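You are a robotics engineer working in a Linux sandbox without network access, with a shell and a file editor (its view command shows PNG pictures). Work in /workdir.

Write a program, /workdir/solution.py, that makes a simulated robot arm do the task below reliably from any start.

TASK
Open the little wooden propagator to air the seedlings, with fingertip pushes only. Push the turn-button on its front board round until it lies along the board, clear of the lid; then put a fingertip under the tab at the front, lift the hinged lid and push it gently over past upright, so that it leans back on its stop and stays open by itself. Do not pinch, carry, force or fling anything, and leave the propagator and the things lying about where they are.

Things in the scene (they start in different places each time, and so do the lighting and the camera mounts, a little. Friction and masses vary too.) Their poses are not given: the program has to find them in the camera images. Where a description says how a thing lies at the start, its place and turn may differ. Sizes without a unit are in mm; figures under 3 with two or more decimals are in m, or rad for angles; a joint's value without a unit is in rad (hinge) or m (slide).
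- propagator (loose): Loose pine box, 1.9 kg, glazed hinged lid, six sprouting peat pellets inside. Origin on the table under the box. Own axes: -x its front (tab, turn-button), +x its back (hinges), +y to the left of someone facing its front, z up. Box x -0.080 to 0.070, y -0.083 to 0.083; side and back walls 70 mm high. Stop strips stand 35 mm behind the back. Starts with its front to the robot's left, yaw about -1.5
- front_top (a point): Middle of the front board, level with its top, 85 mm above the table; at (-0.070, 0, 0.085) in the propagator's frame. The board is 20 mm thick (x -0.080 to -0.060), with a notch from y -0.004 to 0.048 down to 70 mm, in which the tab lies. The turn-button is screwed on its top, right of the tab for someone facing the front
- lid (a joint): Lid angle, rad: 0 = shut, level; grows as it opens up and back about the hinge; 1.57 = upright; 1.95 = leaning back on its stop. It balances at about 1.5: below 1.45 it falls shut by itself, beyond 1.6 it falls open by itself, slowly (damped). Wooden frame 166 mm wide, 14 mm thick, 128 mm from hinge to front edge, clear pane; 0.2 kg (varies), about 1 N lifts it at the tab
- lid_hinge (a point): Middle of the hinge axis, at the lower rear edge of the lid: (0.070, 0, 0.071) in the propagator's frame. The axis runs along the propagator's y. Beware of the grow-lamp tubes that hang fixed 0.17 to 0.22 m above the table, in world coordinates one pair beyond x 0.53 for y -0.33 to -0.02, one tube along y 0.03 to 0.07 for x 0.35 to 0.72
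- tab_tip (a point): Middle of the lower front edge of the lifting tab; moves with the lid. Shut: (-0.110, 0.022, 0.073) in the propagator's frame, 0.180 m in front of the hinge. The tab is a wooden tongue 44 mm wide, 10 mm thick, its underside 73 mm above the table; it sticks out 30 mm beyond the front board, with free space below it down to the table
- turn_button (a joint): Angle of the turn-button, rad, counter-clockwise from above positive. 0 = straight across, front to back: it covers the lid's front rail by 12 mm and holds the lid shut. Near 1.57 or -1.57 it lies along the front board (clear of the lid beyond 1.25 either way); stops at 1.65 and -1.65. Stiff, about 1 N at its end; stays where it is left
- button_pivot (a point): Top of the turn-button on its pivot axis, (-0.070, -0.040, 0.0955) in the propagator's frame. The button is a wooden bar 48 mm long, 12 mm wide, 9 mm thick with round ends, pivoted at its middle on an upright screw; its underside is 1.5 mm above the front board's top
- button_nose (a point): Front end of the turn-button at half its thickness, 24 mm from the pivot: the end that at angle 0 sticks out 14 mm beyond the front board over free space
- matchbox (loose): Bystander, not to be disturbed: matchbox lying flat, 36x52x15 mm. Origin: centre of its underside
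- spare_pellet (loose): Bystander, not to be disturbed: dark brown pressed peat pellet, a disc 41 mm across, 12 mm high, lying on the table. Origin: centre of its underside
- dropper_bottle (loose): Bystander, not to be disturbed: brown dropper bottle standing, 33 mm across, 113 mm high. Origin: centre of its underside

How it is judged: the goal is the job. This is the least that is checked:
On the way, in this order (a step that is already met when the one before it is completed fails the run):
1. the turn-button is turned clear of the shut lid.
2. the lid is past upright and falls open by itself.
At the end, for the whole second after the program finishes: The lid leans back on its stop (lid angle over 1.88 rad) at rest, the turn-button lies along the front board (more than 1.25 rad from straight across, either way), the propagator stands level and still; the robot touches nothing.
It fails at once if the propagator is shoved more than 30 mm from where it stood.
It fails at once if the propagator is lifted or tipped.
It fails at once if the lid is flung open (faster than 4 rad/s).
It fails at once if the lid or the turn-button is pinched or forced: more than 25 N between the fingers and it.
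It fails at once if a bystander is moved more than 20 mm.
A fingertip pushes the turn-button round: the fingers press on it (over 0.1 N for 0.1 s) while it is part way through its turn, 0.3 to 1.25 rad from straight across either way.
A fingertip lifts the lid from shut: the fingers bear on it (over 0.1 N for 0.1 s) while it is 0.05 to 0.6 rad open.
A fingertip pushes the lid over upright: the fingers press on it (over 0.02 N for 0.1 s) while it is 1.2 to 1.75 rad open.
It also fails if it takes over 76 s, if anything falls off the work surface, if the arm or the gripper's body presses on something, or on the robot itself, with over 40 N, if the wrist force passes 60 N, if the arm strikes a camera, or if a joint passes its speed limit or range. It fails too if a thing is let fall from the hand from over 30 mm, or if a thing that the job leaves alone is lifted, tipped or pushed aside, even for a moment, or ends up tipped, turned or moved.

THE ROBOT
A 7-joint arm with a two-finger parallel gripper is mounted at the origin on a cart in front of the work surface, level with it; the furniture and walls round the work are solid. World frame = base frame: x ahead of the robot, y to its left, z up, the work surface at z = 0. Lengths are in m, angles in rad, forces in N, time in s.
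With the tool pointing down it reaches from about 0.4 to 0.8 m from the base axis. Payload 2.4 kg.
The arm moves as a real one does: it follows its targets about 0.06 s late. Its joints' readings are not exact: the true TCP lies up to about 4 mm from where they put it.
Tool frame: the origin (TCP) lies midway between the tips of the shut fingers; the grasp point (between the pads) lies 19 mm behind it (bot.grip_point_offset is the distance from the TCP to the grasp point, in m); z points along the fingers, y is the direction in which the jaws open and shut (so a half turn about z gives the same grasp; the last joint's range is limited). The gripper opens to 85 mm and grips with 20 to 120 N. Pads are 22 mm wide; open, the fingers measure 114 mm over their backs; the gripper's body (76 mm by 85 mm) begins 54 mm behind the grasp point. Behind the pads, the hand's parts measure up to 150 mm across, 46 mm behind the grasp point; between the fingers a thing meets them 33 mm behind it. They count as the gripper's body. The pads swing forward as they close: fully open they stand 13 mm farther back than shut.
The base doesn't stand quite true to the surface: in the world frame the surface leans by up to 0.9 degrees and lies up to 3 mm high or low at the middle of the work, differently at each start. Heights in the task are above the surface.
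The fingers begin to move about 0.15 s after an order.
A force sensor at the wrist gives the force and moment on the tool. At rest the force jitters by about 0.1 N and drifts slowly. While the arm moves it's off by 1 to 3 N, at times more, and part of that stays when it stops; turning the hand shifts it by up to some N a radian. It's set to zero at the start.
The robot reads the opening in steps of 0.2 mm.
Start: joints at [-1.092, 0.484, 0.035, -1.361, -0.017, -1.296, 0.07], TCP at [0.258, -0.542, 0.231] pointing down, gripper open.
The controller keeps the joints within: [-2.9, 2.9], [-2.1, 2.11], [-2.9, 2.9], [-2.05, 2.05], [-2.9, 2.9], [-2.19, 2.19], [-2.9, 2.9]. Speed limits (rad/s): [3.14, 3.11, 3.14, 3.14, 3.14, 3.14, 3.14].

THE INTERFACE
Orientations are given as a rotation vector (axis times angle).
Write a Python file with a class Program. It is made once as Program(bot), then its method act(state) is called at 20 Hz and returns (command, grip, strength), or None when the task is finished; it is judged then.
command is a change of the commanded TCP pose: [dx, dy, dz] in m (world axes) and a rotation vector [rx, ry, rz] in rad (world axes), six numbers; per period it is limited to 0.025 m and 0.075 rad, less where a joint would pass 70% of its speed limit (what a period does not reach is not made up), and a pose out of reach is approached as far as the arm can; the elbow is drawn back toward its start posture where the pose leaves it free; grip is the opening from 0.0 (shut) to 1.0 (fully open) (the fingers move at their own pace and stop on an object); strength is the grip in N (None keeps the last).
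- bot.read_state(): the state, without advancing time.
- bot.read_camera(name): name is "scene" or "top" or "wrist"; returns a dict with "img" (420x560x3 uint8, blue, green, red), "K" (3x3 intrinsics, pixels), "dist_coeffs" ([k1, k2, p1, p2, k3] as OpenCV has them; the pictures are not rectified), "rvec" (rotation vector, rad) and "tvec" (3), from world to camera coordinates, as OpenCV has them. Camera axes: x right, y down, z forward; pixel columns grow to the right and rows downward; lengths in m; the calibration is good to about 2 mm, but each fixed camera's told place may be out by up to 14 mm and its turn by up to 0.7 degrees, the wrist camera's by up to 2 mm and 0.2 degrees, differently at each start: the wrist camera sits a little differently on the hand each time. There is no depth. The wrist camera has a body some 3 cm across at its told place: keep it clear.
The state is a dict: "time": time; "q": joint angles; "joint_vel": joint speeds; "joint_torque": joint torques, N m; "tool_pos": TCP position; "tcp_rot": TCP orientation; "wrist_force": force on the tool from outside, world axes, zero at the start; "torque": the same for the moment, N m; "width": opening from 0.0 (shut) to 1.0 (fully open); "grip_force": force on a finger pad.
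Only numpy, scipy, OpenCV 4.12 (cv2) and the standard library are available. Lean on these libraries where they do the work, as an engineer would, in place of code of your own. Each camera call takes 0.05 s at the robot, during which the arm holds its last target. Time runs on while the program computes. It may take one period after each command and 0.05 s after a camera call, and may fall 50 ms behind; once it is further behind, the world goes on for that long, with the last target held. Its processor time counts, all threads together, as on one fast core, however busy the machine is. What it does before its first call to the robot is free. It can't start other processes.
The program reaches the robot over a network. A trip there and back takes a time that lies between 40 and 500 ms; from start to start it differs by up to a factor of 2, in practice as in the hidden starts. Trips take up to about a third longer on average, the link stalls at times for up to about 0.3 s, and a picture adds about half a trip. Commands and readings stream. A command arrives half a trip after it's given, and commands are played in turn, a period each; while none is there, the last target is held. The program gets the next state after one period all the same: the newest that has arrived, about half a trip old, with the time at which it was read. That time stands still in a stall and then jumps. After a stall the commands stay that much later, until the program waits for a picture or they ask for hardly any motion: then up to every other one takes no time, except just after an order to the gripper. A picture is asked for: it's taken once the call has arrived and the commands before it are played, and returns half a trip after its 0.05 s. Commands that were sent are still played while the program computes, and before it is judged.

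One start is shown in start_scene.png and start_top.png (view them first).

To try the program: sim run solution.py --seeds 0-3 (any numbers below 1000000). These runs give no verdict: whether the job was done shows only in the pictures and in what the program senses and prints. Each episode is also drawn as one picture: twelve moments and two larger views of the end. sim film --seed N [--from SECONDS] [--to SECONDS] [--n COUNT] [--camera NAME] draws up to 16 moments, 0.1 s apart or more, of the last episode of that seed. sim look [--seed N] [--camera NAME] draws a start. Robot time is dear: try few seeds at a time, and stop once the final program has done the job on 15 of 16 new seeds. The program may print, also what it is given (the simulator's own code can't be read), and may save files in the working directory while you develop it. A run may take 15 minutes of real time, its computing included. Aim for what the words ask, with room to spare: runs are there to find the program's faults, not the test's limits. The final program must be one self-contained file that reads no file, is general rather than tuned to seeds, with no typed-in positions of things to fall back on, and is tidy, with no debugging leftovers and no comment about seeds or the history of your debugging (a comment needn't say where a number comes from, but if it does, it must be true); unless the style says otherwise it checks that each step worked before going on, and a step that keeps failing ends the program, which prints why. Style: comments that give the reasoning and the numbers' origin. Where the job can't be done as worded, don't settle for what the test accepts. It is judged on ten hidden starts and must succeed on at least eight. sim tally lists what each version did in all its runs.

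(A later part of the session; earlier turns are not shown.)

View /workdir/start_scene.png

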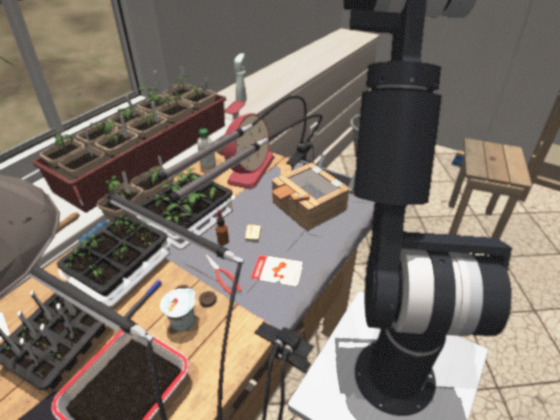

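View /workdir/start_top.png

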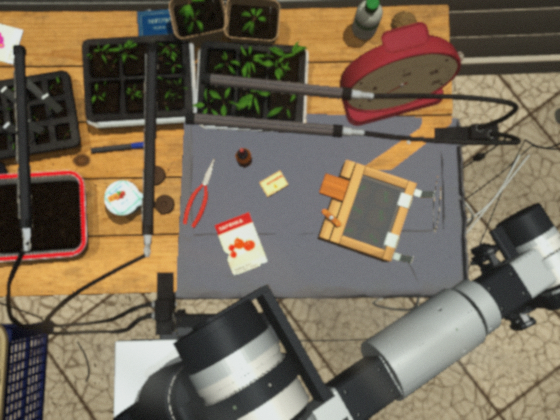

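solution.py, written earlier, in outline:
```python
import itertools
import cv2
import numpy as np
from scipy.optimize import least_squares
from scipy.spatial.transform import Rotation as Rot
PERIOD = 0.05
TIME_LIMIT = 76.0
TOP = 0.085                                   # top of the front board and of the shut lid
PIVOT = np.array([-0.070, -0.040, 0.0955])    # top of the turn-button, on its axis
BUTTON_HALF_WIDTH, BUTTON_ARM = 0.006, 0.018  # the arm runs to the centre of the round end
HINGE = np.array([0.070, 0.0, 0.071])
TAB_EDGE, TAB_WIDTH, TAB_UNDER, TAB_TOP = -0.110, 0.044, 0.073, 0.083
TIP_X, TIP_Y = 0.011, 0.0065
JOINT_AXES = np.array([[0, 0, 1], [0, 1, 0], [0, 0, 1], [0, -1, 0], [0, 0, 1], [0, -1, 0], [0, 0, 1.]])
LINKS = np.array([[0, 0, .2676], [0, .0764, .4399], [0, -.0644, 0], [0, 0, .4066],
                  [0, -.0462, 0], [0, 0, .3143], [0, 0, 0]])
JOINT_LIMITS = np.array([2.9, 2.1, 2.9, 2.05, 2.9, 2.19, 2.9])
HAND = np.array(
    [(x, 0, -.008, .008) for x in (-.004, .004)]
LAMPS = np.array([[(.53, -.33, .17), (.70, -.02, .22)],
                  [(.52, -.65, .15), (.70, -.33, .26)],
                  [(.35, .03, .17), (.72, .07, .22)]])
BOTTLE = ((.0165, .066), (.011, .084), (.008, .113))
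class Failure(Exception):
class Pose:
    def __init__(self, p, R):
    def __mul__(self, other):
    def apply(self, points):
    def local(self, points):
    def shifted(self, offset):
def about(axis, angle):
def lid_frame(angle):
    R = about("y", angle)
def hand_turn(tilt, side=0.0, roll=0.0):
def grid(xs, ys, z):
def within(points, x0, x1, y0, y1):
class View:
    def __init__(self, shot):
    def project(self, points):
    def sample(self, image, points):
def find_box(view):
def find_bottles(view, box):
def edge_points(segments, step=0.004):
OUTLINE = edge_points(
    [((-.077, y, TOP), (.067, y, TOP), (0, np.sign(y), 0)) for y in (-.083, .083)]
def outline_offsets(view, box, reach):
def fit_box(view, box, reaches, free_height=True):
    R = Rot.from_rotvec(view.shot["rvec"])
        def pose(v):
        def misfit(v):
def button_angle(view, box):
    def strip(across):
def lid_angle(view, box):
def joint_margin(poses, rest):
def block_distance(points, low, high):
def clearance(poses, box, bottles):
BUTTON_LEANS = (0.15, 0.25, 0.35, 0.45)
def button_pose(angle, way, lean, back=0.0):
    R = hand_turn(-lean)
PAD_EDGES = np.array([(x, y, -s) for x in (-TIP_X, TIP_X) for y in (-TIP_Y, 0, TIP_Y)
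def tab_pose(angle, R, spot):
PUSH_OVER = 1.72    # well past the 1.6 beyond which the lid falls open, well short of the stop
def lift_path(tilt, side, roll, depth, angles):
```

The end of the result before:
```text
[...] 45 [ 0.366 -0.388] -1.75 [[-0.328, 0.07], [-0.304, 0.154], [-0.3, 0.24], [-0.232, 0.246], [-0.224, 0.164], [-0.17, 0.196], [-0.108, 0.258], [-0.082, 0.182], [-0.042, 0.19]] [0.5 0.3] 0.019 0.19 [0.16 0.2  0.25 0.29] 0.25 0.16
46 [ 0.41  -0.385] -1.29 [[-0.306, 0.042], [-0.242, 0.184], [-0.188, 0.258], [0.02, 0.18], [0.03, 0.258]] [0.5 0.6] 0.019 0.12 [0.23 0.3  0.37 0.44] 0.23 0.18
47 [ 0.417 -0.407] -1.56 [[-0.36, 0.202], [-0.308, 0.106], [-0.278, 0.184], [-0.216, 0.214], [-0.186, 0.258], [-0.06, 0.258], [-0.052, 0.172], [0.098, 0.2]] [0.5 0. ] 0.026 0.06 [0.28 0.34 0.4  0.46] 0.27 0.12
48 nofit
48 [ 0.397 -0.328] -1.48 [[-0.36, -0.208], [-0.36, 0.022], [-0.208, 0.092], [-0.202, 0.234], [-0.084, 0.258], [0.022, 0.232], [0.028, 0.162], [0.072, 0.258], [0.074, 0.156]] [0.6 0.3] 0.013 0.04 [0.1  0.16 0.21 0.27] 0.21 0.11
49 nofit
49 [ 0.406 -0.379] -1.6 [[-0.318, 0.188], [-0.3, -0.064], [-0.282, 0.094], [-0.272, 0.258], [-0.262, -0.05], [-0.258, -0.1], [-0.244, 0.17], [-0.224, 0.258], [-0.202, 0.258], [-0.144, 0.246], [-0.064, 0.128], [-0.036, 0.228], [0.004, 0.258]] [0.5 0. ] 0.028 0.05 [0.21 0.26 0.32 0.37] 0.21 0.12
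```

```bash
cd /workdir; cat > dev/reg.py <<'E'
import sys,pickle,time; sys.path.insert(0,'.')
from solution import *
l,s=pickle.load(open('dev/p1.pkl','rb')); ref=s[0][1]
sift=cv2.SIFT_create(); mask=np.full((420,560),255,np.uint8); mask[130:300,260:470]=0; mask[290:]=0; mask[200:,470:]=0
k0,d0=sift.detectAndCompute(ref['img'],mask); out={}
for k in list(range(1,7))+list(range(10,50)):
    im=cv2.imread(f'dev/looks/top_{k}.png'); k1,d1=sift.detectAndCompute(im,None)
    m=[a for a,b in cv2.BFMatcher().knnMatch(d0,d1,k=2) if a.distance<.75*b.distance]
    H,inl=cv2.estimateAffinePartial2D(np.float32([k1[a.trainIdx].pt for a in m]),np.float32([k0[a.queryIdx].pt for a in m]),ransacReprojThreshold=2)
    sh=dict(ref); sh['img']=cv2.warpAffine(im,H,(560,420),flags=cv2.INTER_CUBIC)
    sh['tvec']=ref['tvec']-Rot.from_rotvec(ref['rvec']).apply([.018,.003,0]); out[k]=sh
pickle.dump(out,open('dev/tops.pkl','wb'))
T=[]
for k,sh in out.items():
    v=View(sh); b=find_box(v); print(k,b.p[:2].round(3),b.R.as_euler('xyz')[2].round(2),b.apply([-.11,.022,0])[:2].round(3))
E
python3 dev/reg.py; python3 -c "
import cv2,numpy as np
import sys,pickle; sys.path.insert(0,'.')
from solution import *
T=pickle.load(open('dev/tops.pkl','rb')); I=[]
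for k in (1,11,20,23,24,49,15,44,36,6,14,10):
    v=View(T[k]); b=find_box(v); im=v.sample(v.shot['img'],b.apply(grid(np.arange(-.3,0,.001),np.arange(-.15,.15,.001),.04)));I.append(im)
cv2.imwrite('m.png',np.vstack([np.hstack(I[i:i+4]) for i in (0,4,8)]))
"
```

View /workdir/m.png

```text
1 [ 0.409 -0.295] -1.66 [ 0.441 -0.187]
2 [ 0.433 -0.373] -1.66 [ 0.465 -0.265]
3 [ 0.418 -0.367] -1.21 [ 0.4   -0.256]
4 [ 0.43  -0.331] -1.3 [ 0.422 -0.219]
5 [ 0.379 -0.382] -1.6 [ 0.404 -0.273]
6 [ 0.373 -0.367] -1.33 [ 0.368 -0.255]
10 [ 0.382 -0.319] -1.9 [ 0.438 -0.222]
11 [ 0.406 -0.337] -1.81 [ 0.453 -0.235]
12 [ 0.379 -0.352] -1.54 [ 0.398 -0.241]
13 [ 0.433 -0.397] -1.54 [ 0.452 -0.286]
14 [ 0.439 -0.364] -1.21 [ 0.421 -0.253]
15 [ 0.454 -0.397] -1.99 [ 0.519 -0.305]
16 [ 0.445 -0.337] -1.3 [ 0.437 -0.225]
17 [ 0.445 -0.376] -1.21 [ 0.427 -0.265]
18 [ 0.382 -0.373] -1.48 [ 0.394 -0.261]
19 [ 0.454 -0.367] -1.99 [ 0.519 -0.275]
20 [ 0.421 -0.346] -1.63 [ 0.449 -0.237]
21 [ 0.403 -0.391] -1.57 [ 0.425 -0.281]
22 [ 0.43  -0.364] -1.6 [ 0.455 -0.255]
23 [ 0.409 -0.382] -2.02 [ 0.477 -0.292]
24 [ 0.442 -0.37 ] -1.84 [ 0.492 -0.27 ]
25 [ 0.439 -0.37 ] -1.48 [ 0.451 -0.258]
26 [ 0.475 -0.406] -1.54 [ 0.494 -0.295]
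27 [ 0.409 -0.397] -1.6 [ 0.434 -0.288]
28 [ 0.442 -0.367] -1.48 [ 0.454 -0.255]
29 [ 0.415 -0.307] -1.72 [ 0.453 -0.201]
30 [ 0.436 -0.388] -1.75 [ 0.477 -0.284]
31 [ 0.46  -0.358] -1.3 [ 0.452 -0.246]
32 [ 0.379 -0.373] -1.48 [ 0.391 -0.261]
33 [ 0.46  -0.331] -1.81 [ 0.507 -0.229]
34 [ 0.427 -0.262] -1.48 [ 0.439 -0.15 ]
35 [ 0.394 -0.388] -1.54 [ 0.413 -0.277]
36 [ 0.469 -0.391] -1.45 [ 0.478 -0.279]
37 [ 0.424 -0.361] -1.75 [ 0.465 -0.257]
38 [ 0.433 -0.346] -1.24 [ 0.418 -0.235]
39 [ 0.379 -0.388] -1.45 [ 0.388 -0.276]
40 [ 0.427 -0.34 ] -1.78 [ 0.471 -0.237]
41 [ 0.364 -0.385] -1.24 [ 0.349 -0.274]
42 [ 0.379 -0.37 ] -1.51 [ 0.394 -0.259]
43 [ 0.442 -0.355] -1.09 [ 0.411 -0.247]
44 [ 0.427 -0.352] -1.54 [ 0.446 -0.241]
45 [ 0.406 -0.397] -1.75 [ 0.447 -0.293]
46 [ 0.424 -0.379] -1.27 [ 0.412 -0.267]
47 [ 0.43  -0.397] -1.6 [ 0.455 -0.288]
48 [ 0.436 -0.331] -1.48 [ 0.448 -0.219]
49 [ 0.445 -0.373] -1.54 [ 0.464 -0.262]
```

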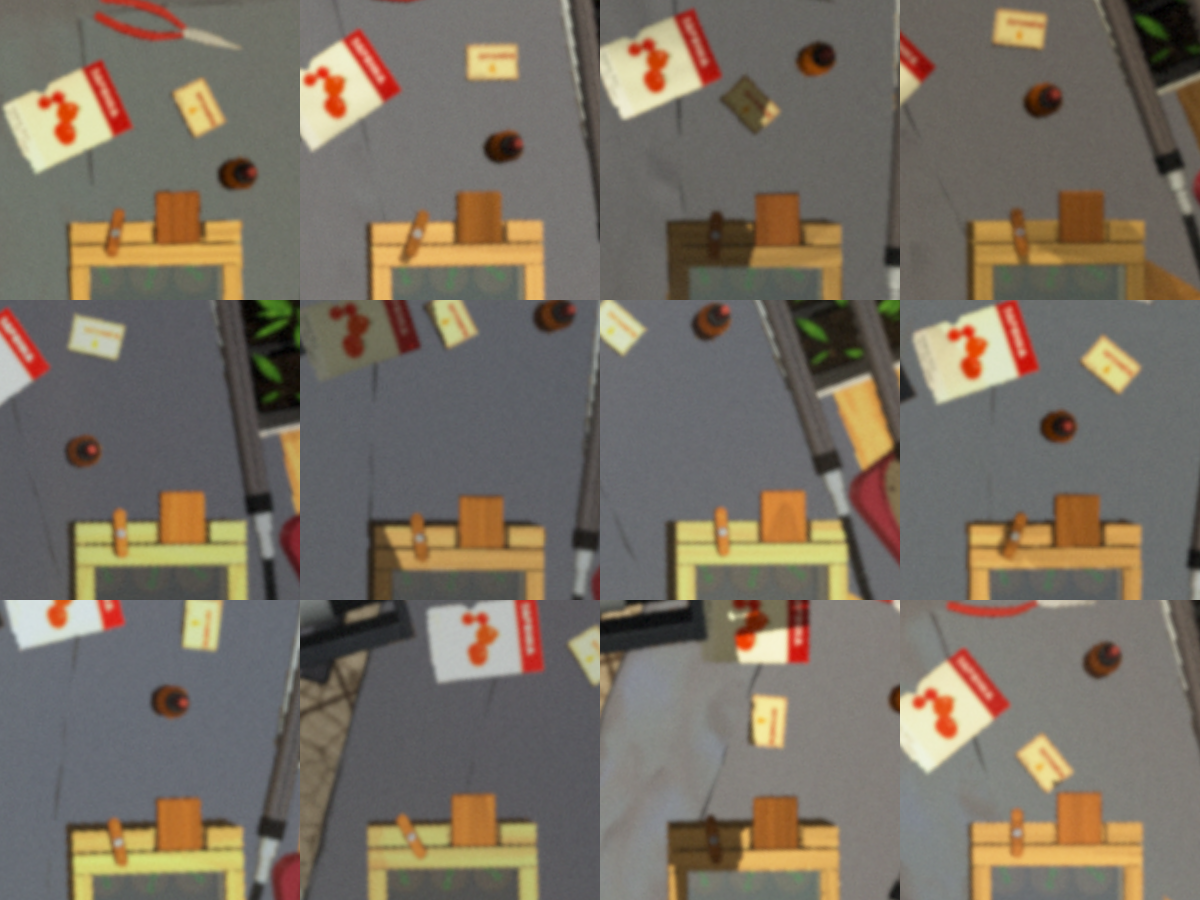

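```bash
cd /workdir; cat solution.py > dev/probe2.py; cat >> dev/probe2.py <<'E'
import pickle
np.set_printoptions(precision=4,suppress=True)
class Program:
    def __init__(s,bot):
        s.bot=bot; s.g=s.run(); s.shots=[]; s.grip=0.0
    def act(s,st):
        s.st=st
        try: c=next(s.g)
        except StopIteration:
            pickle.dump(s.shots,open('dev/p2_%d.pkl'%(s.box.p[0]*1000),'wb')); return None
        return c,s.grip,20
    def move(s,P,v=.15,w=.7):
        p,R=P.p,P.R
        p0,R0=s.p.copy(),s.R; rv=(R*R0.inv()).as_rotvec()
        n=int(max(np.linalg.norm(p-p0)/v,np.linalg.norm(rv)/w)*1.5*20)+2
        for i in range(1,n+1):
            u=i/n;u=u*u*(3-2*u)
            pn=p0+u*(p-p0);Rn=Rot.from_rotvec(u*rv)*R0
            c=np.r_[pn-s.p,(Rn*s.R.inv()).as_rotvec()];s.p,s.R=pn,Rn
            yield c
    def snap(s,*names):
        for i in range(8): yield np.zeros(6)
        for n in names: s.shots.append((n,s.bot.read_camera(n),s.bot.read_state()))
        return View(s.shots[-1][1])
    def touch(s,d,off):
        for i in range(14): yield np.zeros(6)
        f0=s.st['wrist_force']; d=s.box.R.apply(d); L=[]
        for i in range(80):
            f=-(s.st['wrist_force']-f0)@d
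            L.append((*s.box.local(Pose(s.st['tool_pos'],Rot.from_rotvec(s.st['tcp_rot'])).apply(off))*1000,f))
            if f>2.0: break
            s.p=s.p+d*.00015; yield np.r_[d*.00015,0,0,0]
        for i in range(8):
            yield np.zeros(6)
            L.append((*s.box.local(Pose(s.st['tool_pos'],Rot.from_rotvec(s.st['tcp_rot'])).apply(off))*1000,-(s.st['wrist_force']-f0)@d))
        print(np.array(L)[-16:].round(2), s.box.local(s.p))
        yield from s.move(Pose(s.p-.008*d,s.R))
    def run(s):
        s.p=np.array(s.st['tool_pos']);s.R=Rot.from_rotvec(s.st['tcp_rot'])
        v=yield from s.snap('scene','top')
        b=find_box(v)
        yield from s.move(b*Pose([-.045,0,.24],hand_turn(0)))
        v=yield from s.snap('wrist')
        b=s.box=fit_box(v,find_box(v),(.008,.004,.003,.003)); print(b.p,b.R.as_euler('xyz'),b.fit,button_angle(v,b))
        yield from s.move(b*Pose([-.048,0,.13],hand_turn(0)))
        yield from s.move(b*Pose([-.048,0,.091],hand_turn(0)),.06)
        yield from s.touch([0,0,-1],[0,0,0])
        yield from s.move(b*Pose([-.128,.022,.11],hand_turn(0)))
        yield from s.move(b*Pose([-.127,.022,.075],hand_turn(0)),.06)
        yield from s.touch([1,0,0],[.011,0,0])
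        yield from s.move(b*Pose([-.11,0,.30],hand_turn(0)))
        yield from s.move(Pose([.50,-.22,.31],about('z',-1.57)*hand_turn(0)))
        yield from s.snap('wrist')
        yield from s.move(Pose([.46,-.33,.31],about('z',-1.57)*hand_turn(0.1)))
        yield from s.snap('wrist')
E
sim run dev/probe2.py --seeds 22; ls dev; python3 -c "
import pickle,cv2,numpy as np,glob
s=pickle.load(open(glob.glob('dev/p2_*')[0],'rb'))
I=[x[1]['img'] for x in s]; I+=[I[0]*0]*(6-len(I))
cv2.imwrite('m.png',np.vstack([np.hstack(I[i:i+3]) for i in range(0,6,3)]))"
```

View /workdir/m.png

```text
seed 22: ran (23.62 s, 0.31 s of it while the program computed)
  peaks (forces smoothed over 0.04 s; joint_speed as a share of its limit): {'wrist_N': 13.53, 'joint_speed': 0.16}
  printed:
    [ 0.4318 -0.3703 -0.0038] [-0.0056 -0.0213 -1.5833] (np.int64(124), np.float64(1.0), np.float64(0.00013617692109571707)) -0.0407963267948952
    [[-47.72   0.29  88.28   0.18]
     [-47.7    0.32  88.15   0.14]
     [-47.69   0.34  88.04   0.12]
     [-47.67   0.37  87.88   0.09]
     [-47.65   0.4   87.75   0.23]
     [-47.64   0.42  87.66   0.28]
     [-47.63   0.43  87.58   0.05]
     [-47.62   0.44  87.45   2.88]
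     [-47.62   0.44  87.44   3.65]
     [-47.62   0.46  87.39   5.45]
     [-47.62   0.45  87.35   7.5 ]
     [-47.62   0.46  87.33   8.89]
     [-47.61   0.46  87.31  10.12]
     [-47.61   0.46  87.29  10.95]
     [-47.61   0.47  87.26  12.53]
     [-47.61   0.47  87.25  13.46]] [-0.048   0.      0.0852]
    [[-109.88   21.98   75.65    0.17]
     [-109.75   21.98   75.65    0.11]
     [-109.58   21.98   75.65    0.09]
     [-109.47   21.97   75.65    0.42]
     [-109.47   21.97   75.64    0.66]
     [-109.45   21.98   75.62    1.42]
     [-109.44   21.98   75.62    1.77]
     [-109.42   21.99   75.61    2.37]
     [-109.41   21.99   75.6     2.97]
     [-109.4    21.99   75.59    3.41]
     [-109.39   22.     75.59    3.93]
     [-109.37   22.     75.58    4.76]
     [-109.36   22.     75.56    5.92]
     [-109.35   22.     75.56    6.02]
     [-109.36   22.01   75.56    5.8 ]
     [-109.36   22.01   75.56    5.93]] [-0.1191  0.022   0.075 ]
seed 22 drawn, picture: /workdir/pics/film_3_22.png
1 run
arm.py
kin.py
looks
p0.pkl
p1.pkl
p2_431.pkl
probe0.py
probe1.py
probe2.py
reg.py
t1.py
t2.py
t3.py
tops.pkl
vis.py
```

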